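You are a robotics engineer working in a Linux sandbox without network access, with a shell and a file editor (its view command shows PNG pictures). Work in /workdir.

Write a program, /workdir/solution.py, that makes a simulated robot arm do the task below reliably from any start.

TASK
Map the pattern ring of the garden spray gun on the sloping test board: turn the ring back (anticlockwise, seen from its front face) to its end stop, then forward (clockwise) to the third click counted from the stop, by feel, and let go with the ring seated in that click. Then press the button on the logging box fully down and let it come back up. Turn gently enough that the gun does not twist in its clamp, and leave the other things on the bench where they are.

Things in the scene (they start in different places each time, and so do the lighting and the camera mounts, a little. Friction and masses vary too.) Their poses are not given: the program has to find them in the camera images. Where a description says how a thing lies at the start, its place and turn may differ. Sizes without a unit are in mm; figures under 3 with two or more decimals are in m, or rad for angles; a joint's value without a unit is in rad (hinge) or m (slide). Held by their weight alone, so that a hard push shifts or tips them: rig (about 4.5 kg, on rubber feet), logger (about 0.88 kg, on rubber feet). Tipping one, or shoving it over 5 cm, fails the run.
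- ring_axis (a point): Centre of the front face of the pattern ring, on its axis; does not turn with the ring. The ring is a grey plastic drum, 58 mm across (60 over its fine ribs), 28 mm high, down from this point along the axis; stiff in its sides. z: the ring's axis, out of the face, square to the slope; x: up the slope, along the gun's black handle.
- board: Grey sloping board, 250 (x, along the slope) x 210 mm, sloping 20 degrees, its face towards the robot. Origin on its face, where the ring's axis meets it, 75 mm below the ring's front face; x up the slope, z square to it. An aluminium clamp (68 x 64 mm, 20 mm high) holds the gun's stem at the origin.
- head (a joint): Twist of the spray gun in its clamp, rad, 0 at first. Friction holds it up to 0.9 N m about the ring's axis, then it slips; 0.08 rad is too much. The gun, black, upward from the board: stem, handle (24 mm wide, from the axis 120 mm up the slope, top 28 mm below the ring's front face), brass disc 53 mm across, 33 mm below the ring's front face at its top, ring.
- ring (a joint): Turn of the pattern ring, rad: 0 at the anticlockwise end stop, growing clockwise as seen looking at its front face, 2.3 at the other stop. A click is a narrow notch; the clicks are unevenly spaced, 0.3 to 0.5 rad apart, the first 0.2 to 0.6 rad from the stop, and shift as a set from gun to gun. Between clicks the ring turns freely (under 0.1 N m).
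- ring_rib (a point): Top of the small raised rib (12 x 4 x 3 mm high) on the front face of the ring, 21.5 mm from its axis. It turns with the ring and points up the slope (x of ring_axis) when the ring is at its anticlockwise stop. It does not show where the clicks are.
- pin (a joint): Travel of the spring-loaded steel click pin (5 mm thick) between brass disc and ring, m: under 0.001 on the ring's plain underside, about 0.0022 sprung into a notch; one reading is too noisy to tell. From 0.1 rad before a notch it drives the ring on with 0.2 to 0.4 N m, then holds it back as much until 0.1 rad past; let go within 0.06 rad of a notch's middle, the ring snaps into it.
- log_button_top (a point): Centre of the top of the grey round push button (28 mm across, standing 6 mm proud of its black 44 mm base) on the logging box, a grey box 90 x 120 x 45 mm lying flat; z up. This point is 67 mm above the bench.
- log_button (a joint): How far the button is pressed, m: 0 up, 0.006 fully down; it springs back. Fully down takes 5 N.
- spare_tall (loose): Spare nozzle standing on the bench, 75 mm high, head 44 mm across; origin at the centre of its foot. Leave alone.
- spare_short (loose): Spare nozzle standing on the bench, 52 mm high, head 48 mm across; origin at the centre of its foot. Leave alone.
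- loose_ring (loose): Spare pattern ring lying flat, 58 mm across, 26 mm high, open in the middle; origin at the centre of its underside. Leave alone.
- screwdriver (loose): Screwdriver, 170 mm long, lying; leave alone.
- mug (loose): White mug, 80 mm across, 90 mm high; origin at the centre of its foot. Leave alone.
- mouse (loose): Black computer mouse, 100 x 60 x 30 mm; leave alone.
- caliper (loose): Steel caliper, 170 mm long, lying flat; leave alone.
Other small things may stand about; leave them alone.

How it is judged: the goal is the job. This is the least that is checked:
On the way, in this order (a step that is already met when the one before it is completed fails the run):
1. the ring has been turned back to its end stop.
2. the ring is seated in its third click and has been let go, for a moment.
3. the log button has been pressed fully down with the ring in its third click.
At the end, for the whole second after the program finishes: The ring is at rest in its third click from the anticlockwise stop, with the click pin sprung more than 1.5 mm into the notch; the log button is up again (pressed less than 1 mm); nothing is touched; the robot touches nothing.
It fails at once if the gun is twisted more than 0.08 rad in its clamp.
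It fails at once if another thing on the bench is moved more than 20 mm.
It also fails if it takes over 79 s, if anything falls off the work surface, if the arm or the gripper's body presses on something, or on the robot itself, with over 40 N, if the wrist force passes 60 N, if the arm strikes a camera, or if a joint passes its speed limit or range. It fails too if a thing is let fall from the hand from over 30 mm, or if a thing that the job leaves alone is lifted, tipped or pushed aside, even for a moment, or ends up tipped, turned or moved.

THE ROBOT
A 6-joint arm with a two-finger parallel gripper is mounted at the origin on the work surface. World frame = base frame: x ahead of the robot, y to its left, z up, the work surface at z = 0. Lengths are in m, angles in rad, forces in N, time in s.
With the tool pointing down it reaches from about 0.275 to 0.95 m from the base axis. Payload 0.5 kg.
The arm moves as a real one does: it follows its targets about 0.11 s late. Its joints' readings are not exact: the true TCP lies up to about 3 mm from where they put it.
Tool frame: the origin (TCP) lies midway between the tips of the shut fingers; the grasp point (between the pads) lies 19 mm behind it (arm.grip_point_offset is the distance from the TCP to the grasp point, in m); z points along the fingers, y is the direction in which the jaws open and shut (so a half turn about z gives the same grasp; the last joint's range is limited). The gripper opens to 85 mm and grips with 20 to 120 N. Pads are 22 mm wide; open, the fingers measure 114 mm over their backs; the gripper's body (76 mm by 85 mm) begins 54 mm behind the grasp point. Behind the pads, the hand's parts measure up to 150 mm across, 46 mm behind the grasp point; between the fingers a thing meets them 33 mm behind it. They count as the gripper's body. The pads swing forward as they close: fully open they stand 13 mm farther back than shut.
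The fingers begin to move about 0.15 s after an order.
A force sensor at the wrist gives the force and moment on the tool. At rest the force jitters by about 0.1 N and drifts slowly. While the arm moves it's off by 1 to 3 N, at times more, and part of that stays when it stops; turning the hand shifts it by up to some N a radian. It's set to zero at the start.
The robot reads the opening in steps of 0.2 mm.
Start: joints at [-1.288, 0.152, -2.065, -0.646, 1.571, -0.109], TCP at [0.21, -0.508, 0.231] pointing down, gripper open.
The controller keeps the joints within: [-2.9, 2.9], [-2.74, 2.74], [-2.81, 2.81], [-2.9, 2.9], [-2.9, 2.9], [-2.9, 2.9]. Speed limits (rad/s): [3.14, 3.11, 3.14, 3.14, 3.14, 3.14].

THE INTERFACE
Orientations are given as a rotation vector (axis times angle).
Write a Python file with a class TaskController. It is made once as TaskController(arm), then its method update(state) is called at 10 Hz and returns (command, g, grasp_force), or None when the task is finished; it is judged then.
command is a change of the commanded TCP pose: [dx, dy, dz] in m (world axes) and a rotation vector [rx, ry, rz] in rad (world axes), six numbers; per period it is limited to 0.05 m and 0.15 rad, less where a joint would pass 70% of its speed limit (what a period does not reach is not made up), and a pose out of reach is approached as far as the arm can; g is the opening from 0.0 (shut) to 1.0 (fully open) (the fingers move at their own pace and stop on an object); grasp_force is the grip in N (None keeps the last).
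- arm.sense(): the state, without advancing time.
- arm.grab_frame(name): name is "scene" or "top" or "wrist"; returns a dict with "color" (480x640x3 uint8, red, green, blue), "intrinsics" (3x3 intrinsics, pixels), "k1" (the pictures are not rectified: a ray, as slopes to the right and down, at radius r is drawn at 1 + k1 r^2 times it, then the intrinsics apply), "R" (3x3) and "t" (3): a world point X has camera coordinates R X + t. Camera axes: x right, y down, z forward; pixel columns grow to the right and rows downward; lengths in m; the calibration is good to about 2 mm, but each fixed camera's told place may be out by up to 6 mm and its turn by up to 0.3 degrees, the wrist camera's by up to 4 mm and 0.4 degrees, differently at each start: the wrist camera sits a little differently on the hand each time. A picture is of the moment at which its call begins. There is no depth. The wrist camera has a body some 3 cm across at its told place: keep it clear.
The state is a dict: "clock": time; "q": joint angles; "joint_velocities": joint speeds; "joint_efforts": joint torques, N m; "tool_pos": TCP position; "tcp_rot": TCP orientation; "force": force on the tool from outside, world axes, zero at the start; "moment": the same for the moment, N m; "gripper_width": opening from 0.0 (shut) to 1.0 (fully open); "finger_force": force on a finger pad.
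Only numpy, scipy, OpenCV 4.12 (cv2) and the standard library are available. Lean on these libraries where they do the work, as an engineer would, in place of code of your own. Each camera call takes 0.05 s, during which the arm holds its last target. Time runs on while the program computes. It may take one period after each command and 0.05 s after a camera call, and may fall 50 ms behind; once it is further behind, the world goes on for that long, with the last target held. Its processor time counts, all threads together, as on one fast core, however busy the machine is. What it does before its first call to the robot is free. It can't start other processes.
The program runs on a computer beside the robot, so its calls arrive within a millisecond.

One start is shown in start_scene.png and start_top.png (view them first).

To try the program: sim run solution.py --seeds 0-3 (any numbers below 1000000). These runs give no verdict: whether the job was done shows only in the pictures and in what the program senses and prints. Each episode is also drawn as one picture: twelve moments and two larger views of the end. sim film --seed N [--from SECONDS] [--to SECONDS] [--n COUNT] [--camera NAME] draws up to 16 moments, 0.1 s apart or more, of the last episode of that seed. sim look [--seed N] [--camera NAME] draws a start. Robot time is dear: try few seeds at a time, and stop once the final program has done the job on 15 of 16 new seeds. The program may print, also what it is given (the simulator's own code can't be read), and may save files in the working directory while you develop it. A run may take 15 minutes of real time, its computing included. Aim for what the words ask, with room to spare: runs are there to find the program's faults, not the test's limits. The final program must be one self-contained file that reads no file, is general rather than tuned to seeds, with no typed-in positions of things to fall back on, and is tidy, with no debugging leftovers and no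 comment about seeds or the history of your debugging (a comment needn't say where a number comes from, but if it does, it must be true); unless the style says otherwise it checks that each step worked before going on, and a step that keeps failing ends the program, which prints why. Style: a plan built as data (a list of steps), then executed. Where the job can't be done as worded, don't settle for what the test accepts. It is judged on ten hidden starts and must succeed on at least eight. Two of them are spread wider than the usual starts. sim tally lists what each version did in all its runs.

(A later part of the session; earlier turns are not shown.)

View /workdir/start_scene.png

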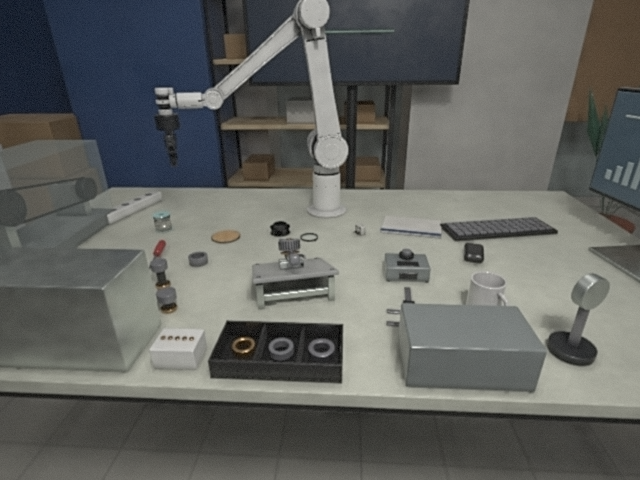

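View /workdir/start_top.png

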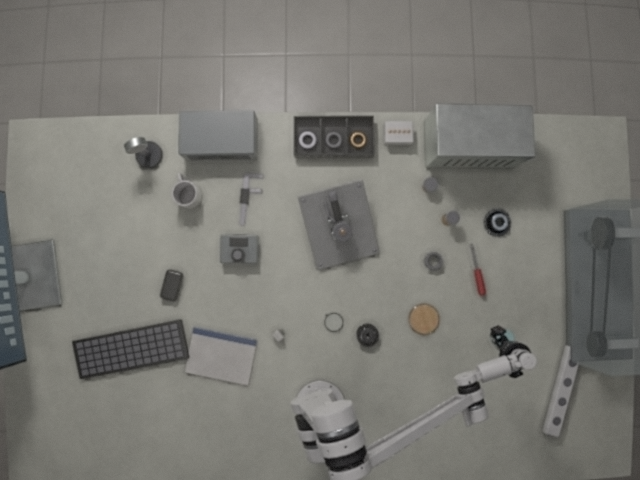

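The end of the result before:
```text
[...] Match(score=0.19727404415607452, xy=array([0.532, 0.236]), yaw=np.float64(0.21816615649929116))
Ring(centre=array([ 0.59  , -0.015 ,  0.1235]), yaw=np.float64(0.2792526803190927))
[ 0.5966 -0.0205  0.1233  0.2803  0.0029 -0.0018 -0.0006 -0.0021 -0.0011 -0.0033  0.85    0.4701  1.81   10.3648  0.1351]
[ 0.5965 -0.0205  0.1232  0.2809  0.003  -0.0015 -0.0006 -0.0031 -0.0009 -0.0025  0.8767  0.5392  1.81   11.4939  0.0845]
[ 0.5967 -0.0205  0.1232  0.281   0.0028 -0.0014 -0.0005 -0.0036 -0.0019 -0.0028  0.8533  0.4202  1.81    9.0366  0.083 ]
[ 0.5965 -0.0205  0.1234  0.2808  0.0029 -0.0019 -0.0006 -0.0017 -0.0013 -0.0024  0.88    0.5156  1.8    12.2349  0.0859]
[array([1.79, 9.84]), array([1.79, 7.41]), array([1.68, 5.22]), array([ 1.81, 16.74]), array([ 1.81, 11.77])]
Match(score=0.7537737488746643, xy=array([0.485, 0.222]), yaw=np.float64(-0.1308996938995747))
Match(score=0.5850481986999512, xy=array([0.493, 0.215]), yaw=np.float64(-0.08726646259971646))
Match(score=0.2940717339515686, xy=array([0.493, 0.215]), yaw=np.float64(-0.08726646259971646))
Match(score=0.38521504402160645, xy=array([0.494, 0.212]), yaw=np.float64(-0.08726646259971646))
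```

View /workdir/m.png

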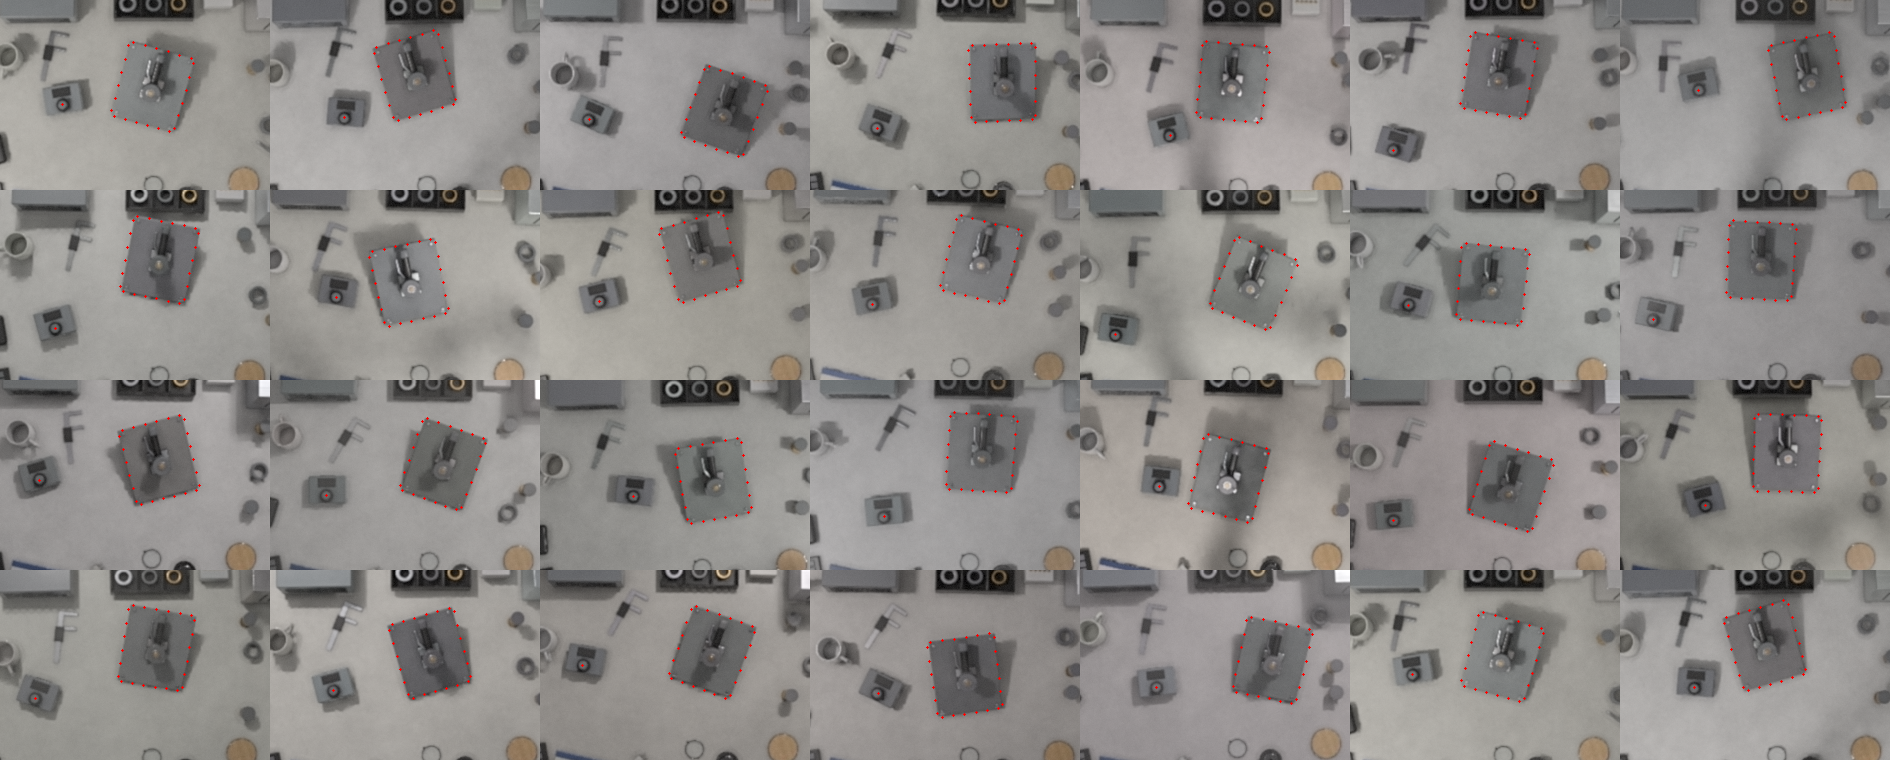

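```bash
cd /workdir; python3 - <<'E'
s=open('solution.py').read()
s+='''

# ------------------------------------------------------------------ motion

class Hand:
    """The commanded pose and grip, and the moves built on them."""

    def __init__(self, arm):
        self.arm = arm
        self.state = arm.sense()
        self.position, self.rotation = self.pose()
        self.opening = 1.0
        self.wrench_zero = np.zeros(6)

    def pose(self):
        return np.array(self.state["tool_pos"]), Rotation.from_rotvec(self.state["tcp_rot"])

    def wrench(self):
        """Force and moment since the last tare, world axes."""
        return np.r_[self.state["force"], self.state["moment"]] - self.wrench_zero

    def width(self):
        return self.state["gripper_width"] * FULL_OPENING

    def command(self, position, rotation):
        change = np.r_[position - self.position, (rotation * self.rotation.inv()).as_rotvec()]
        self.position, self.rotation = position, rotation
        return change, self.opening, GRIP_FORCE

    def wait(self, seconds):
        for _ in range(round(seconds / PERIOD)):
            yield self.command(self.position, self.rotation)

    def mean_wrench(self, seconds):
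        readings = []
        for command in self.wait(seconds):
            yield command
            readings.append(self.wrench())
        return np.mean(readings, axis=0)

    def tare(self):
        offset = yield from self.mean_wrench(0.4)
        self.wrench_zero = self.wrench_zero + offset

    def move(self, position, rotation, speed=0.3, force_limit=15.0):
        """A smooth straight move that stops if the hand meets something."""
        start, start_rotation, start_force = self.position, self.rotation, self.wrench()[:3]
        turn = (rotation * start_rotation.inv()).as_rotvec()
        seconds = 1.5 * max(np.linalg.norm(position - start) / speed, np.linalg.norm(turn) / 1.2, 0.3)
        for u in np.linspace(0, 1, int(np.ceil(seconds / PERIOD)) + 1)[1:]:
            share = u * u * (3 - 2 * u)
            yield self.command(start + share * (position - start),
                               Rotation.from_rotvec(share * turn) * start_rotation)
            require(np.linalg.norm(self.wrench()[:3] - start_force) < force_limit,
                    "the hand met something on its way")
        yield from self.wait(0.4)
        reached, reached_rotation = self.pose()
        if (np.linalg.norm(reached - position) > 0.004
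                or (reached_rotation * rotation.inv()).magnitude() > 0.02):
            self.position, self.rotation = reached, reached_rotation
            raise StepFailed("the arm did not reach its target")


class Job:
    """The steps of the job and what they find out."""

    def __init__(self, hand):
        self.hand = hand

    def survey(self):
        yield from self.hand.wait(PERIOD)
        frame = self.hand.arm.grab_frame("top")
        score, self.ring = find_rig(frame)
        require(score > 0.45, "the test rig is not in the top picture")
        self.logger = match_logger(frame, (0.5, 0), 0.6, 0.003, np.radians(np.arange(-180, 180, 7.5)))
        require(self.logger.score > 0.35, "the logger is not in the top picture")

    def measure_ring(self):
        frames = []
        for height, spin in RING_VIEWS:
            yield from self.hand.move(self.ring.at([0, 0, height]), self.ring.hand(spin))
            frames.append(self.hand.arm.grab_frame("wrist"))
        ring, self.mount, agreement, boss_miss = fit_ring(frames, self.ring)
        require(agreement > 0.4 and boss_miss < 3, "the rig's shape does not fit the wrist pictures")
        self.ring = ring
        self.seen_turn, clarity = find_rib([remounted(frame, self.mount) for frame in frames], ring)
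        print("ring", ring, self.mount, agreement, boss_miss, self.seen_turn, clarity)

    def grip_ring(self):
        hand, ring = self.hand, self.ring
        self.spin = SPIN_AT_STOP - self.seen_turn
        hand.opening = 1.0
        yield from hand.move(ring.at([0, 0, HOVER]), ring.hand(self.spin))
        yield from hand.move(ring.at([0, 0, -GRIP_DEPTH]), ring.hand(self.spin), 0.06, 8.0)
        yield from hand.tare()
        hand.opening = 0.5
        for _ in range(15):
            yield self.turn(0)
        require(abs(hand.width() - RING_DIAMETER) < 0.004, "the fingers did not close on the ring")

    def torque(self):
        """The ring's torque on the hand, anticlockwise."""
        return self.hand.wrench()[3:] @ self.ring.axes.apply([0, 0, 1])

    def felt_spin(self):
        return (self.ring.axes.inv() * self.hand.pose()[1] * DOWN.inv()).as_rotvec()[2]

    def turn(self, rate):
        """One period of turning about the ring's axis, giving way to the force on the hand."""
        force = self.hand.wrench()[:3]
        excess = force * max(0, 1 - 2.0 / max(np.linalg.norm(force), 1e-6))
        self.spin += rate * PERIOD
        give = np.clip(2e-5 * excess, -0.0004, 0.0004)
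        return self.hand.command(self.hand.position + give, self.ring.hand(self.spin))

    def turn_to_stop(self):
        while self.torque() > -STOP_TORQUE:
            yield self.turn(0.3 if self.spin < SPIN_AT_STOP - 0.2 else 0.06)
            require(self.spin < SPIN_AT_STOP + 0.3, "no stop")
        self.stop = self.felt_spin()

    def probe(self):
        while self.spin > self.stop - 1.75:
            yield self.turn(-0.2)
        self.hand.opening = 1
        yield from self.hand.wait(1)
        yield from self.hand.move(self.ring.at([0, 0, 0.09]), self.hand.rotation, 0.1)

    def measure_button(self):
        hand = self.hand
        rotation = Rotation.from_euler("z", np.arctan2(self.logger.xy[1], self.logger.xy[0])) * DOWN
        frame = hand.arm.grab_frame("wrist")
        position, now = hand.pose()
        lens = (rotation * now.inv()).apply(-frame["R"].T @ frame["t"] - position)
        yield from hand.move(np.r_[self.logger.xy - lens[:2], 0.19], rotation)
        frame = remounted(hand.arm.grab_frame("wrist"), self.mount)
        match = match_logger(frame, self.logger.xy, 0.03, 0.001,
                             self.logger.yaw + np.radians(np.arange(-10, 11, 2.5)))
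        print(match, self.logger)
        self.logger = match

    def press_button(self):
        hand = self.hand
        hand.opening = 0.0
        yield from hand.move(np.r_[self.logger.xy, BUTTON_HEIGHT + 0.012], hand.rotation, 0.15)
        yield from hand.tare()
        while hand.wrench()[2] < PRESS_FORCE and hand.position[2] > 0.05:
            rate = 0.008 if hand.wrench()[2] < 1 else 0.003
            yield hand.command(hand.position - [0, 0, rate * PERIOD], hand.rotation)
        yield from hand.wait(0.5)
        yield from hand.move(np.r_[self.logger.xy, BUTTON_HEIGHT + 0.05], hand.rotation, 0.1, 50)


Step = namedtuple("Step", "name action tries")

PLAN = [
    Step("find the rig and the logger", Job.survey, 3),
    Step("measure the ring", Job.measure_ring, 2),
    Step("grip the ring", Job.grip_ring, 1),
    Step("turn back to the stop", Job.turn_to_stop, 1),
    Step("probe", Job.probe, 1),
    Step("measure the button", Job.measure_button, 2),
    Step("press the button", Job.press_button, 1),
]


class TaskController:
    def __init__(self, arm):
        self.hand = Hand(arm)
        self.job = Job(self.hand)
        self.commands = self.execute(PLAN)

    def update(self, state):
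        self.hand.state = state
        return next(self.commands, None)

    def execute(self, plan):
        for step in plan:
            for _ in range(step.tries):
                try:
                    yield from step.action(self.job)
                    break
                except StepFailed as failure:
                    print(f"Step '{step.name}' failed: {failure}.")
            else:
                print("Giving up.")
                return
'''
open('solution.py','w').write(s)
E
cat > tail.txt <<'E'

import pickle, time
np.set_printoptions(precision=4,suppress=True,linewidth=170)
_TC=TaskController
class _Arm:
    def __init__(s,a): s.a=a; s.frames=[]
    def sense(s): return s.a.sense()
    def grab_frame(s,n):
        f=s.a.grab_frame(n); s.frames.append((n,f)); return f
class TaskController(_TC):
    def __init__(s,arm):
        s.A=_Arm(arm); super().__init__(s.A); s.log=[]
    def update(s,st):
        c=super().update(st); j=s.job
        g=s.commands.gi_yieldfrom if c is not None else None
        row=dict(st,cmd=s.hand.position,w=s.hand.wrench(),step=getattr(g,'__name__',''))
        if hasattr(j,'spin') and j.spin is not None: row.update(spin=j.spin,felt=j.felt_spin(),tq=j.torque())
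        s.log.append(row)
        if c is None:
            name=f'/workdir/d/run_{time.time_ns()}.pkl'; print(name)
            pickle.dump(dict(log=s.log,frames=s.A.frames,axes=j.ring.axes.as_matrix(),centre=j.ring.centre),open(name,'wb'))
        return c
E
cat > plot.py <<'E'
import pickle,glob,sys,numpy as np,cv2
def panel(series,title,W=640,H=260):
    im=np.full((H,W,3),255,np.uint8); X=np.concatenate([s[0] for s in series]);Y=np.concatenate([s[1] for s in series])
    x0,x1,y0,y1=X.min(),X.max()+1e-6,Y.min(),Y.max()+1e-6
    f=lambda x,y:np.c_[45+(x-x0)/(x1-x0)*(W-55),H-20-(y-y0)/(y1-y0)*(H-40)].astype(np.int32)
    def ticks(a,b):
        st=10**np.floor(np.log10((b-a)/4)); st*=[k for k in(1,2,5,10) if (b-a)/(st*k)<=11][0]; return np.arange(np.ceil(a/st)*st,b,st)
    for t in ticks(x0,x1): p=f(np.array([t,t]),np.array([y0,y1])); cv2.polylines(im,[p],0,(220,)*3); cv2.putText(im,f'{t:.3g}',(p[0,0]-10,H-5),0,.35,(0,0,0))
    for t in ticks(y0,y1): p=f(np.array([x0,x1]),np.array([t,t])); cv2.polylines(im,[p],0,(220,)*3); cv2.putText(im,f'{round(t,5):.3g}',(2,p[0,1]+3),0,.35,(0,0,0))
    for s,c in zip(series,[(0,0,220),(0,150,0),(220,0,0),(0,0,0)]): cv2.polylines(im,[f(*s)],0,c,1,cv2.LINE_AA)
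    cv2.putText(im,title,(50,12),0,.45,(0,0,0)); return im
rows=[]
for p in sorted(glob.glob('d/run_*'))[-int(sys.argv[1]):]:
    D=pickle.load(open(p,'rb')); L=D['log']; A=lambda l,k:np.array([r[k] for r in l])
    T=[r for r in L if 'tq' in r and r['gripper_width']<0.8 and 'button' not in r['step']]
    k=A(T,'felt').argmax(); F=A(T,'w')[:,:3]@D['axes']; t=A(T,'clock'); P=[r for r in L if r['step']=='press_button' and r['tool_pos'][2]<0.08] or L
    C=((A(T,'cmd')-D['centre'])@D['axes']+[0,0,0.023])*1000
    rows.append(np.hstack([panel([(A(T[:k+1],'felt'),A(T[:k+1],'tq')),(A(T[k:],'felt'),A(T[k:],'tq'))],'torque vs spin',700),panel([(t,F[:,i]) for i in range(3)],'force',450),panel([(t,C[:,i]) for i in range(3)]+[(t,A(T,'gripper_width')*85-59)],'offset mm, width-59',400),panel([(A(P,'tool_pos')[:,2]*1000,A(P,'w')[:,2])],'button',400)]))
cv2.imwrite('m.png',np.vstack(rows))
E
cat solution.py tail.txt > dbg.py; sim run dbg.py --seeds 0,4 || sim run dbg.py --seeds 4-5; python3 plot.py 2
```

View /workdir/m.png

```text
seed 0: ran (46.08 s, 0.57 s of it while the program computed)
  peaks (forces smoothed over 0.04 s; joint_speed as a share of its limit): {'wrist_N': 20.46, 'joint_speed': 0.34}
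  printed:
    ring Ring(centre=array([ 0.5551, -0.036 ,  0.1236]), yaw=np.float64(-0.2627938238839534)) [-0.0017 -0.0022 -0.0006 -0.0034 -0.0053 -0.0029] 0.6 0.5234384487274042 1.9000000000000021 13.9034605
    Match(score=0.7236015200614929, xy=array([0.527, 0.24 ]), yaw=np.float64(0.17453292519943295)) Match(score=0.6277788877487183, xy=array([0.533, 0.243]), yaw=np.float64(0.1308996938995747))
    /workdir/d/run_1799219319043985813.pkl
seed 4: ran (45.83 s, 0.53 s of it while the program computed)
  peaks (forces smoothed over 0.04 s; joint_speed as a share of its limit): {'wrist_N': 18.04, 'joint_speed': 0.36}
  printed:
    ring Ring(centre=array([ 0.5818, -0.0183,  0.1206]), yaw=np.float64(-0.076162757758904)) [ 0.0002  0.0011 -0.0009 -0.0034 -0.0002 -0.0012] 0.6833333333333333 0.5035407913265431 2.0700000000000025 31.58523
    Match(score=0.7681261301040649, xy=array([0.433, 0.178]), yaw=np.float64(0.30543261909900765)) Match(score=0.7837039232254028, xy=array([0.434, 0.18 ]), yaw=np.float64(0.2617993877991494))
    /workdir/d/run_1799219317533639583.pkl
seed 0 drawn, picture: /workdir/pics/film_6_0.png
seed 4 drawn, picture: /workdir/pics/film_6_4.png
2 run
```

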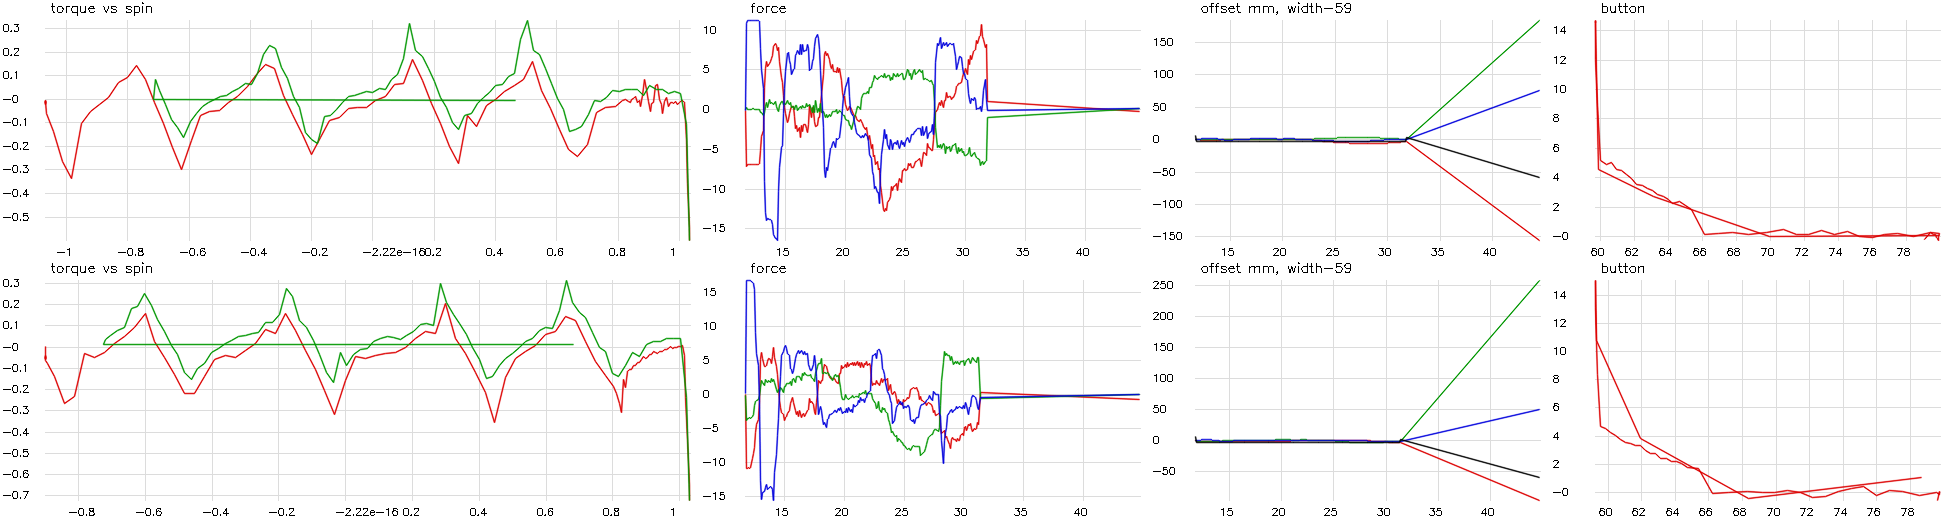

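```bash
cd /workdir; sed -i "s/and 'button' not in r\['step'\]/and r['step'] not in ('','press_button','measure_button','withdraw')/" plot.py; python3 plot.py 2; python3 - <<'E'
import pickle,glob,numpy as np
np.set_printoptions(precision=2,suppress=True,linewidth=170)
for p in sorted(glob.glob('d/run_*'))[-2:]:
    D=pickle.load(open(p,'rb')); A=D['axes']; print(p)
    for r in D['log']:
        if 'tq' in r and (11<r['clock']<15.5 or r['felt']>0.99 and r['gripper_width']<.8):
            print(f"{r['clock']:.1f} {r['step']:12s} {r['spin']:.3f} {r['felt']:.3f} {r['tq']:.2f} w{r['gripper_width']*85:.1f} ff{r['finger_force']:.0f}",r['w'][:3]@A,r['w'][3:]@A,(r['cmd']-D['centre'])@A*1e3,(r['tool_pos']-D['centre'])@A*1e3)
E
```

View /workdir/m.png

View /workdir/pics/film_6_4.png

```text
d/run_1799219317533639583.pkl
11.0 grip_ring    -1.070 -1.070 -0.00 w85.0 ff0 [ 0.03  0.4  -0.04] [ 0.01  0.23 -0.  ] [  0.   0. -23.] [  0.44  -0.47 -22.36]
11.1 grip_ring    -1.070 -1.070 -0.00 w85.0 ff0 [-0.    0.44 -0.01] [ 0.02  0.24 -0.  ] [  0.   0. -23.] [  0.45  -0.45 -22.36]
11.2 grip_ring    -1.070 -1.070 0.00 w85.0 ff0 [ 0.03  0.38 -0.05] [0.02 0.22 0.  ] [  0.   0. -23.] [  0.44  -0.46 -22.36]
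11.3 grip_ring    -1.070 -1.070 -0.00 w85.0 ff0 [-0.02 -0.02 -0.03] [ 0. -0. -0.] [  0.   0. -23.] [  0.44  -0.47 -22.37]
11.4 grip_ring    -1.070 -1.070 0.00 w85.0 ff0 [-0.06 -0.    0.01] [ 0.01 -0.    0.  ] [  0.   0. -23.] [  0.44  -0.47 -22.36]
11.5 grip_ring    -1.070 -1.070 -0.00 w79.4 ff0 [-0.12  0.12 -0.08] [ 0.  0. -0.] [  0.   0. -23.] [  0.44  -0.48 -22.36]
11.6 grip_ring    -1.070 -1.070 -0.00 w65.9 ff0 [-0.05  0.02 -0.05] [ 0. -0. -0.] [  0.   0. -23.] [  0.44  -0.48 -22.36]
11.7 grip_ring    -1.070 -1.070 -0.01 w56.6 ff42 [-7.12  0.28 10.9 ] [-0.01  1.45 -0.01] [ -0.12   0.   -22.82] [  0.59  -0.52 -22.16]
11.8 grip_ring    -1.070 -1.070 -0.01 w56.6 ff42 [-6.89  0.01 11.18] [-0.04  1.38 -0.01] [ -0.24   0.   -22.63] [  0.59  -0.51 -22.16]
11.9 grip_ring    -1.070 -1.070 -0.01 w56.6 ff42 [-6.95  0.08 11.23] [-0.05  1.39 -0.01] [ -0.36   0.01 -22.44] [  0.58  -0.51 -22.17]
12.0 grip_ring    -1.070 -1.070 -0.01 w56.6 ff42 [-6.84  0.02 11.18] [-0.04  1.39 -0.01] [ -0.47   0.01 -22.25] [  0.58  -0.51 -22.17]
12.1 grip_ring    -1.070 -1.070 -0.00 w56.6 ff42 [-6.89  0.04 11.29] [-0.05  1.39 -0.  ] [ -0.59   0.01 -22.05] [  0.59  -0.51 -22.16]
12.2 grip_ring    -1.070 -1.070 -0.02 w56.6 ff42 [-6.91  0.1  11.19] [-0.04  1.39 -0.02] [ -0.71   0.01 -21.86] [  0.59  -0.51 -22.17]
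12.3 grip_ring    -1.070 -1.070 -0.01 w56.6 ff42 [-6.93  0.1  11.21] [-0.04  1.39 -0.01] [ -0.82   0.01 -21.67] [  0.59  -0.51 -22.17]
12.4 grip_ring    -1.070 -1.070 -0.02 w56.6 ff42 [-6.9   0.06 11.25] [-0.04  1.39 -0.02] [ -0.94   0.01 -21.48] [  0.59  -0.51 -22.16]
12.5 grip_ring    -1.070 -1.070 -0.02 w56.6 ff42 [-6.86  0.06 11.28] [-0.04  1.39 -0.02] [ -1.06   0.01 -21.29] [  0.58  -0.51 -22.17]
12.6 grip_ring    -1.070 -1.070 -0.02 w56.6 ff42 [-6.86  0.06 11.21] [-0.04  1.39 -0.02] [ -1.17   0.01 -21.1 ] [  0.59  -0.51 -22.16]
12.7 grip_ring    -1.070 -1.070 -0.01 w56.6 ff42 [-6.85  0.06 11.18] [-0.04  1.38 -0.01] [ -1.29   0.01 -20.91] [  0.58  -0.51 -22.17]
12.8 turn_to_stop -1.040 -1.070 -0.01 w56.6 ff42 [-6.81  0.05 11.15] [-0.04  1.38 -0.01] [ -1.4    0.02 -20.72] [  0.59  -0.51 -22.16]
12.9 turn_to_stop -1.010 -1.065 -0.06 w56.6 ff41 [-5.11 -0.41  7.74] [-0.06  1.02 -0.06] [ -1.48   0.01 -20.6 ] [  0.54  -0.51 -22.11]
13.0 turn_to_stop -0.980 -1.042 -0.14 w56.6 ff41 [-3.39 -0.33  5.11] [-0.09  0.76 -0.14] [ -1.53   0.   -20.53] [  0.51  -0.51 -22.07]
13.1 turn_to_stop -0.950 -1.014 -0.26 w56.6 ff42 [-2.66 -0.71  2.72] [-0.12  0.56 -0.26] [ -1.56  -0.   -20.51] [  0.5   -0.53 -22.03]
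13.2 turn_to_stop -0.920 -0.983 -0.34 w56.4 ff44 [ 2.79 -0.38 -9.08] [-0.05 -0.6  -0.34] [ -1.51  -0.01 -20.65] [  0.38  -0.5  -21.76]
13.3 turn_to_stop -0.890 -0.952 -0.10 w56.4 ff45 [  5.22   0.43 -12.95] [ 0.11 -1.16 -0.1 ] [ -1.42  -0.   -20.87] [  0.32  -0.45 -21.67]
13.4 turn_to_stop -0.860 -0.921 -0.05 w56.4 ff45 [  6.12   0.89 -13.92] [ 0.18 -1.22 -0.05] [ -1.32   0.01 -21.11] [  0.33  -0.44 -21.66]
13.5 turn_to_stop -0.830 -0.891 -0.02 w56.4 ff45 [  5.49   0.24 -13.66] [ 0.19 -1.14 -0.02] [ -1.22   0.02 -21.35] [  0.32  -0.43 -21.67]
13.6 turn_to_stop -0.800 -0.861 0.01 w56.4 ff45 [  5.85   1.27 -13.82] [ 0.25 -1.24  0.01] [ -1.12   0.04 -21.59] [  0.34  -0.42 -21.66]
13.7 turn_to_stop -0.770 -0.831 0.07 w56.4 ff45 [  6.08   0.77 -13.86] [ 0.29 -1.25  0.07] [ -1.01   0.05 -21.83] [  0.33  -0.41 -21.66]
13.8 turn_to_stop -0.740 -0.801 0.09 w56.4 ff45 [  6.49   0.89 -13.94] [ 0.31 -1.21  0.09] [ -0.9    0.07 -22.07] [  0.33  -0.4  -21.66]
13.9 turn_to_stop -0.710 -0.771 0.14 w56.4 ff45 [  6.79   0.83 -14.51] [ 0.29 -1.3   0.14] [ -0.78   0.08 -22.33] [  0.35  -0.38 -21.66]
14.0 turn_to_stop -0.680 -0.741 0.08 w56.4 ff46 [  8.01   0.6  -15.68] [ 0.19 -1.42  0.08] [ -0.64   0.09 -22.61] [  0.35  -0.4  -21.67]
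14.1 turn_to_stop -0.650 -0.711 -0.01 w56.4 ff46 [  8.35   1.01 -16.27] [ 0.16 -1.45 -0.01] [ -0.49   0.11 -22.89] [  0.35  -0.41 -21.67]
14.2 turn_to_stop -0.620 -0.682 -0.10 w56.4 ff46 [  8.02   0.36 -16.19] [ 0.16 -1.45 -0.1 ] [ -0.35   0.12 -23.18] [  0.35  -0.42 -21.67]
14.3 turn_to_stop -0.590 -0.652 -0.20 w56.4 ff46 [  7.5   -0.03 -16.4 ] [ 0.13 -1.46 -0.2 ] [ -0.22   0.12 -23.47] [  0.35  -0.43 -21.67]
14.4 turn_to_stop -0.560 -0.623 -0.30 w56.4 ff46 [  7.77  -0.21 -10.31] [ 0.16 -1.34 -0.3 ] [ -0.08   0.11 -23.65] [  0.35  -0.43 -21.74]
14.5 turn_to_stop -0.530 -0.592 -0.18 w56.4 ff47 [ 6.01  0.52 -7.25] [ 0.27 -1.05 -0.18] [  0.01   0.12 -23.76] [  0.39  -0.4  -21.76]
14.6 turn_to_stop -0.500 -0.562 -0.07 w56.4 ff47 [ 4.12  1.08 -4.75] [ 0.28 -0.74 -0.07] [  0.07   0.14 -23.83] [  0.44  -0.37 -21.79]
14.7 turn_to_stop -0.470 -0.532 -0.05 w56.4 ff47 [ 3.49  0.98 -4.55] [ 0.28 -0.67 -0.05] [  0.11   0.15 -23.89] [  0.45  -0.36 -21.81]
14.8 turn_to_stop -0.440 -0.501 -0.05 w56.4 ff47 [ 1.84  0.63 -0.47] [ 0.26 -0.29 -0.05] [  0.11   0.15 -23.89] [  0.52  -0.36 -21.86]
14.9 turn_to_stop -0.410 -0.471 -0.01 w56.4 ff48 [0.22 0.79 2.63] [ 0.27 -0.06 -0.01] [  0.11   0.16 -23.87] [  0.55  -0.35 -21.92]
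15.0 turn_to_stop -0.380 -0.441 0.01 w56.4 ff48 [-0.45  0.68  4.84] [0.26 0.11 0.01] [  0.11   0.16 -23.82] [  0.57  -0.34 -21.96]
15.1 turn_to_stop -0.350 -0.411 0.05 w56.4 ff48 [-1.58  1.16  7.08] [0.24 0.37 0.05] [  0.09   0.18 -23.71] [  0.6   -0.33 -22.  ]
15.2 turn_to_stop -0.320 -0.380 0.11 w56.4 ff48 [-1.24  0.84  7.2 ] [0.26 0.28 0.11] [  0.07   0.19 -23.61] [  0.61  -0.31 -22.  ]
15.3 turn_to_stop -0.290 -0.350 0.15 w56.4 ff48 [-0.46  0.65  6.24] [0.24 0.24 0.15] [  0.06   0.2  -23.52] [  0.63  -0.29 -21.99]
15.4 turn_to_stop -0.260 -0.320 0.13 w56.4 ff48 [0.02 0.91 5.67] [0.22 0.09 0.13] [  0.06   0.21 -23.45] [  0.63  -0.29 -22.  ]
22.1 turn_to_stop 1.006 0.994 -0.02 w56.4 ff47 [-4.9   2.83 -6.08] [ 0.37  0.82 -0.02] [  0.48   0.38 -22.49] [  0.56   0.09 -21.78]
22.2 turn_to_stop 1.012 1.000 -0.02 w56.4 ff47 [-4.42  3.41 -7.74] [ 0.46  0.83 -0.02] [  0.41   0.44 -22.61] [  0.59   0.09 -21.76]
22.3 turn_to_stop 1.018 1.006 -0.01 w56.4 ff47 [-5.88  3.65 -8.31] [ 0.52  1.08 -0.01] [  0.31   0.5  -22.74] [  0.58   0.08 -21.75]
22.4 turn_to_stop 1.024 1.012 -0.01 w56.4 ff47 [-5.8   4.34 -9.93] [ 0.6   1.11 -0.01] [  0.21   0.57 -22.91] [  0.62   0.07 -21.73]
22.5 turn_to_stop 1.030 1.018 -0.01 w56.4 ff47 [-6.87  4.11 -9.72] [ 0.6   1.25 -0.01] [  0.1    0.64 -23.07] [  0.59   0.07 -21.73]
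22.6 turn_to_stop 1.036 1.023 -0.17 w56.4 ff46 [ -6.5    3.82 -10.48] [ 0.62  1.24 -0.17] [ -0.01   0.7  -23.25] [  0.63   0.08 -21.72]
22.7 turn_to_stop 1.042 1.028 -0.36 w56.4 ff46 [ -7.57   4.   -10.47] [ 0.66  1.39 -0.36] [ -0.14   0.77 -23.43] [  0.61   0.08 -21.71]
22.8 probe        1.022 1.033 -0.54 w56.4 ff46 [ -7.4    4.04 -11.79] [ 0.69  1.37 -0.54] [ -0.27   0.84 -23.63] [  0.64   0.08 -21.69]
22.9 probe        1.002 1.035 -0.60 w56.4 ff47 [-9.53  4.21 -8.04] [ 0.73  1.79 -0.6 ] [ -0.43   0.91 -23.77] [  0.66   0.09 -21.75]
23.0 probe        0.982 1.023 -0.10 w56.4 ff47 [-10.37   4.31  -5.65] [ 0.72  2.05 -0.1 ] [ -0.6    0.99 -23.86] [  0.72   0.09 -21.79]
23.1 probe        0.962 1.004 0.03 w56.4 ff47 [-12.59   4.04  -3.73] [0.7  2.35 0.03] [ -0.82   1.06 -23.93] [  0.73   0.08 -21.81]
d/run_1799219319043985813.pkl
11.1 grip_ring    -0.900 -0.900 0.01 w85.0 ff0 [-0.16  0.13  0.14] [0.01 0.23 0.01] [  0.   0. -23.] [  0.52  -0.44 -22.4 ]
11.2 grip_ring    -0.900 -0.900 0.00 w85.0 ff0 [-0.15  0.05  0.12] [0.01 0.23 0.  ] [  0.   0. -23.] [  0.52  -0.44 -22.39]
11.3 grip_ring    -0.900 -0.900 -0.01 w85.0 ff0 [-0.18  0.09  0.16] [-0.    0.22 -0.01] [  0.   0. -23.] [  0.52  -0.44 -22.4 ]
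11.4 grip_ring    -0.900 -0.900 0.00 w85.0 ff0 [ 0.03 -0.06 -0.03] [ 0. -0.  0.] [  0.   0. -23.] [  0.52  -0.44 -22.4 ]
11.5 grip_ring    -0.900 -0.900 0.01 w85.0 ff0 [ 0.05  0.04 -0.04] [ 0.01 -0.01  0.01] [  0.   0. -23.] [  0.52  -0.44 -22.4 ]
11.6 grip_ring    -0.900 -0.900 -0.01 w79.4 ff0 [0.03 0.05 0.07] [ 0.   -0.   -0.01] [  0.   0. -23.] [  0.52  -0.44 -22.4 ]
11.7 grip_ring    -0.900 -0.900 0.01 w65.9 ff0 [ 0.07 -0.1   0.09] [-0.   -0.    0.01] [  0.   0. -23.] [  0.52  -0.44 -22.4 ]
11.8 grip_ring    -0.900 -0.900 -0.04 w56.4 ff41 [-10.92  -3.79  16.9 ] [-0.8   2.24 -0.04] [ -0.2   -0.07 -22.7 ] [  0.57  -0.58 -22.23]
11.9 grip_ring    -0.900 -0.900 -0.05 w56.4 ff41 [-10.88  -3.56  16.9 ] [-0.8   2.2  -0.05] [ -0.39  -0.13 -22.39] [  0.56  -0.58 -22.24]
12.0 grip_ring    -0.900 -0.900 -0.05 w56.4 ff41 [-10.81  -3.6   16.86] [-0.8   2.19 -0.05] [ -0.59  -0.2  -22.09] [  0.57  -0.58 -22.24]
12.1 grip_ring    -0.900 -0.900 -0.06 w56.4 ff41 [-10.86  -3.44  16.91] [-0.8   2.2  -0.06] [ -0.78  -0.26 -21.78] [  0.57  -0.58 -22.24]
12.2 grip_ring    -0.900 -0.900 -0.06 w56.4 ff41 [-10.83  -3.57  16.89] [-0.8   2.21 -0.06] [ -0.98  -0.32 -21.48] [  0.57  -0.58 -22.24]
12.3 grip_ring    -0.900 -0.900 -0.04 w56.4 ff40 [-9.42 -3.27 16.52] [-0.76  1.91 -0.04] [ -1.15  -0.38 -21.18] [  0.53  -0.58 -22.24]
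12.4 grip_ring    -0.900 -0.900 -0.06 w56.4 ff40 [-8.72 -2.92 16.37] [-0.72  1.77 -0.06] [ -1.3   -0.44 -20.89] [  0.52  -0.59 -22.23]
12.5 grip_ring    -0.900 -0.900 -0.04 w56.4 ff40 [-7.83 -1.61 15.49] [-0.43  1.58 -0.04] [ -1.44  -0.46 -20.61] [  0.5   -0.62 -22.21]
12.6 grip_ring    -0.900 -0.900 -0.05 w56.4 ff40 [-5.53 -1.09  9.18] [-0.34  1.18 -0.05] [ -1.53  -0.48 -20.46] [  0.44  -0.62 -22.11]
12.7 grip_ring    -0.900 -0.900 -0.05 w56.4 ff41 [-4.4  -0.92  6.09] [-0.27  0.94 -0.05] [ -1.6   -0.49 -20.37] [  0.41  -0.63 -22.05]
12.8 grip_ring    -0.900 -0.900 -0.05 w56.4 ff41 [-3.67 -0.67  4.26] [-0.23  0.79 -0.05] [ -1.65  -0.5  -20.32] [  0.39  -0.63 -22.02]
12.9 turn_to_stop -0.870 -0.900 -0.06 w56.4 ff43 [-0.98 -0.21 -1.18] [-0.13  0.27 -0.06] [ -1.65  -0.5  -20.32] [  0.33  -0.64 -21.92]
13.0 turn_to_stop -0.840 -0.893 -0.08 w56.4 ff45 [  5.19   1.01 -12.67] [ 0.2  -0.81 -0.08] [ -1.56  -0.49 -20.54] [  0.19  -0.66 -21.69]
13.1 turn_to_stop -0.810 -0.870 -0.14 w56.1 ff46 [  6.27   2.13 -15.48] [ 0.34 -1.05 -0.14] [ -1.45  -0.45 -20.81] [  0.17  -0.67 -21.63]
13.2 turn_to_stop -0.780 -0.842 -0.26 w56.1 ff46 [  5.3    1.78 -14.39] [ 0.32 -1.01 -0.26] [ -1.35  -0.42 -21.06] [  0.18  -0.67 -21.63]
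13.3 turn_to_stop -0.750 -0.812 -0.23 w56.1 ff46 [  4.13   1.38 -14.32] [ 0.31 -0.95 -0.23] [ -1.28  -0.39 -21.31] [  0.18  -0.64 -21.62]
13.4 turn_to_stop -0.720 -0.782 -0.03 w56.1 ff46 [  4.19   2.26 -13.66] [ 0.4  -0.96 -0.03] [ -1.21  -0.35 -21.54] [  0.17  -0.6  -21.62]
13.5 turn_to_stop -0.690 -0.752 -0.05 w56.1 ff46 [  4.33   1.96 -13.33] [ 0.37 -1.   -0.05] [ -1.14  -0.32 -21.77] [  0.19  -0.59 -21.62]
13.6 turn_to_stop -0.660 -0.721 -0.02 w56.1 ff46 [  4.88   1.74 -14.08] [ 0.39 -1.01 -0.02] [ -1.05  -0.29 -22.02] [  0.19  -0.58 -21.61]
13.7 turn_to_stop -0.630 -0.691 0.02 w56.1 ff46 [  5.29   2.01 -13.92] [ 0.42 -1.06  0.02] [ -0.96  -0.26 -22.26] [  0.19  -0.56 -21.61]
13.8 turn_to_stop -0.600 -0.661 0.05 w56.1 ff46 [  5.23   1.71 -13.61] [ 0.38 -1.03  0.05] [ -0.87  -0.23 -22.49] [  0.18  -0.55 -21.62]
13.9 turn_to_stop -0.570 -0.631 0.09 w56.1 ff46 [  4.58   2.35 -13.79] [ 0.45 -1.04  0.09] [ -0.79  -0.19 -22.73] [  0.18  -0.54 -21.62]
14.0 turn_to_stop -0.540 -0.601 0.16 w56.1 ff46 [  5.63   1.98 -14.03] [ 0.39 -1.19  0.16] [ -0.69  -0.15 -22.97] [  0.19  -0.53 -21.62]
14.1 turn_to_stop -0.510 -0.571 0.03 w56.1 ff46 [  6.96   2.24 -15.56] [ 0.31 -1.27  0.03] [ -0.57  -0.11 -23.25] [  0.2   -0.55 -21.63]
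14.2 turn_to_stop -0.480 -0.542 -0.05 w56.1 ff46 [  5.49   1.73 -11.52] [ 0.22 -1.05 -0.05] [ -0.48  -0.08 -23.44] [  0.25  -0.55 -21.69]
14.3 turn_to_stop -0.450 -0.512 -0.13 w56.1 ff46 [ 4.08  0.78 -8.8 ] [ 0.13 -0.77 -0.13] [ -0.41  -0.07 -23.58] [  0.3   -0.56 -21.74]
14.4 turn_to_stop -0.420 -0.482 -0.22 w56.1 ff47 [ 3.01  0.34 -5.97] [ 0.1  -0.52 -0.22] [ -0.37  -0.07 -23.67] [  0.32  -0.56 -21.77]
14.5 turn_to_stop -0.390 -0.452 -0.22 w56.1 ff47 [ 1.1   0.68 -3.48] [ 0.11 -0.24 -0.22] [ -0.36  -0.06 -23.7 ] [  0.35  -0.55 -21.79]
14.6 turn_to_stop -0.360 -0.422 -0.14 w56.1 ff47 [-0.81  0.39  0.17] [ 0.1   0.05 -0.14] [ -0.36  -0.06 -23.7 ] [  0.4   -0.52 -21.84]
14.7 turn_to_stop -0.330 -0.391 -0.06 w56.1 ff48 [-1.91  1.1   2.74] [ 0.11  0.31 -0.06] [ -0.38  -0.05 -23.68] [  0.44  -0.5  -21.88]
14.8 turn_to_stop -0.300 -0.361 -0.04 w56.1 ff48 [-2.57  0.84  5.76] [ 0.09  0.44 -0.04] [ -0.41  -0.04 -23.6 ] [  0.46  -0.49 -21.92]
14.9 turn_to_stop -0.270 -0.331 -0.05 w56.1 ff48 [-2.91  0.29  6.4 ] [ 0.1   0.51 -0.05] [ -0.45  -0.03 -23.51] [  0.5   -0.48 -21.94]
15.0 turn_to_stop -0.240 -0.301 -0.01 w56.1 ff48 [-3.83  1.22  6.89] [ 0.12  0.54 -0.01] [ -0.51  -0.02 -23.4 ] [  0.48  -0.47 -21.95]
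15.1 turn_to_stop -0.210 -0.271 0.02 w56.1 ff48 [-3.37  1.21  7.25] [0.16 0.52 0.02] [ -0.56   0.   -23.29] [  0.5   -0.46 -21.94]
15.2 turn_to_stop -0.180 -0.241 0.08 w56.1 ff48 [-3.31  1.58  6.85] [0.23 0.49 0.08] [ -0.61   0.03 -23.19] [  0.49  -0.45 -21.94]
15.3 turn_to_stop -0.150 -0.211 0.06 w56.1 ff48 [-2.83  1.6   6.13] [0.25 0.44 0.06] [ -0.65   0.05 -23.1 ] [  0.5   -0.44 -21.94]
15.4 turn_to_stop -0.120 -0.180 0.16 w56.1 ff48 [-2.33  1.56  5.84] [0.32 0.41 0.16] [ -0.68   0.07 -23.02] [  0.51  -0.42 -21.94]
15.5 turn_to_stop -0.090 -0.151 0.08 w56.1 ff48 [-1.37  1.91  3.78] [0.31 0.17 0.08] [ -0.7    0.09 -22.98] [  0.52  -0.43 -21.95]
21.8 turn_to_stop 1.008 0.995 0.00 w56.1 ff47 [ 4.5   0.53 -0.54] [ 0.07 -1.16  0.  ] [  0.35   1.54 -22.61] [  0.17  -0.04 -21.83]
21.9 turn_to_stop 1.014 1.001 0.00 w56.1 ff47 [ 4.9   0.05 -0.39] [ 0.08 -1.17  0.  ] [  0.41   1.54 -22.62] [  0.18  -0.04 -21.83]
22.0 turn_to_stop 1.020 1.007 0.01 w56.1 ff47 [4.24 0.12 0.09] [ 0.07 -1.13  0.01] [  0.45   1.54 -22.62] [  0.17  -0.04 -21.83]
22.1 turn_to_stop 1.026 1.013 -0.04 w56.1 ff47 [4.62 0.14 0.43] [ 0.09 -1.16 -0.04] [  0.51   1.54 -22.61] [  0.16  -0.04 -21.84]
22.2 turn_to_stop 1.032 1.018 -0.24 w56.1 ff47 [4.11 0.15 0.62] [ 0.1  -1.09 -0.24] [  0.55   1.55 -22.6 ] [  0.17  -0.03 -21.85]
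22.3 turn_to_stop 1.038 1.024 -0.44 w56.1 ff48 [2.02 0.11 4.  ] [ 0.09 -0.71 -0.44] [  0.57   1.55 -22.56] [  0.22  -0.03 -21.9 ]
22.4 probe        1.018 1.029 -0.65 w56.1 ff48 [ 1.32 -0.65  5.8 ] [-0.12 -0.58 -0.65] [  0.59   1.54 -22.48] [  0.23   0.01 -21.93]
22.5 probe        0.998 1.031 -0.72 w56.1 ff48 [ 1.57 -0.82  5.82] [-0.12 -0.59 -0.72] [  0.61   1.53 -22.4 ] [  0.23   0.01 -21.93]
22.6 probe        0.978 1.019 -0.24 w56.1 ff48 [ 1.53 -1.35  6.12] [-0.2  -0.64 -0.24] [  0.63   1.51 -22.32] [  0.23   0.01 -21.93]
22.7 probe        0.958 1.001 0.04 w56.1 ff48 [ 2.05 -1.99  5.32] [-0.24 -0.69  0.04] [  0.66   1.48 -22.25] [  0.25   0.01 -21.93]
```

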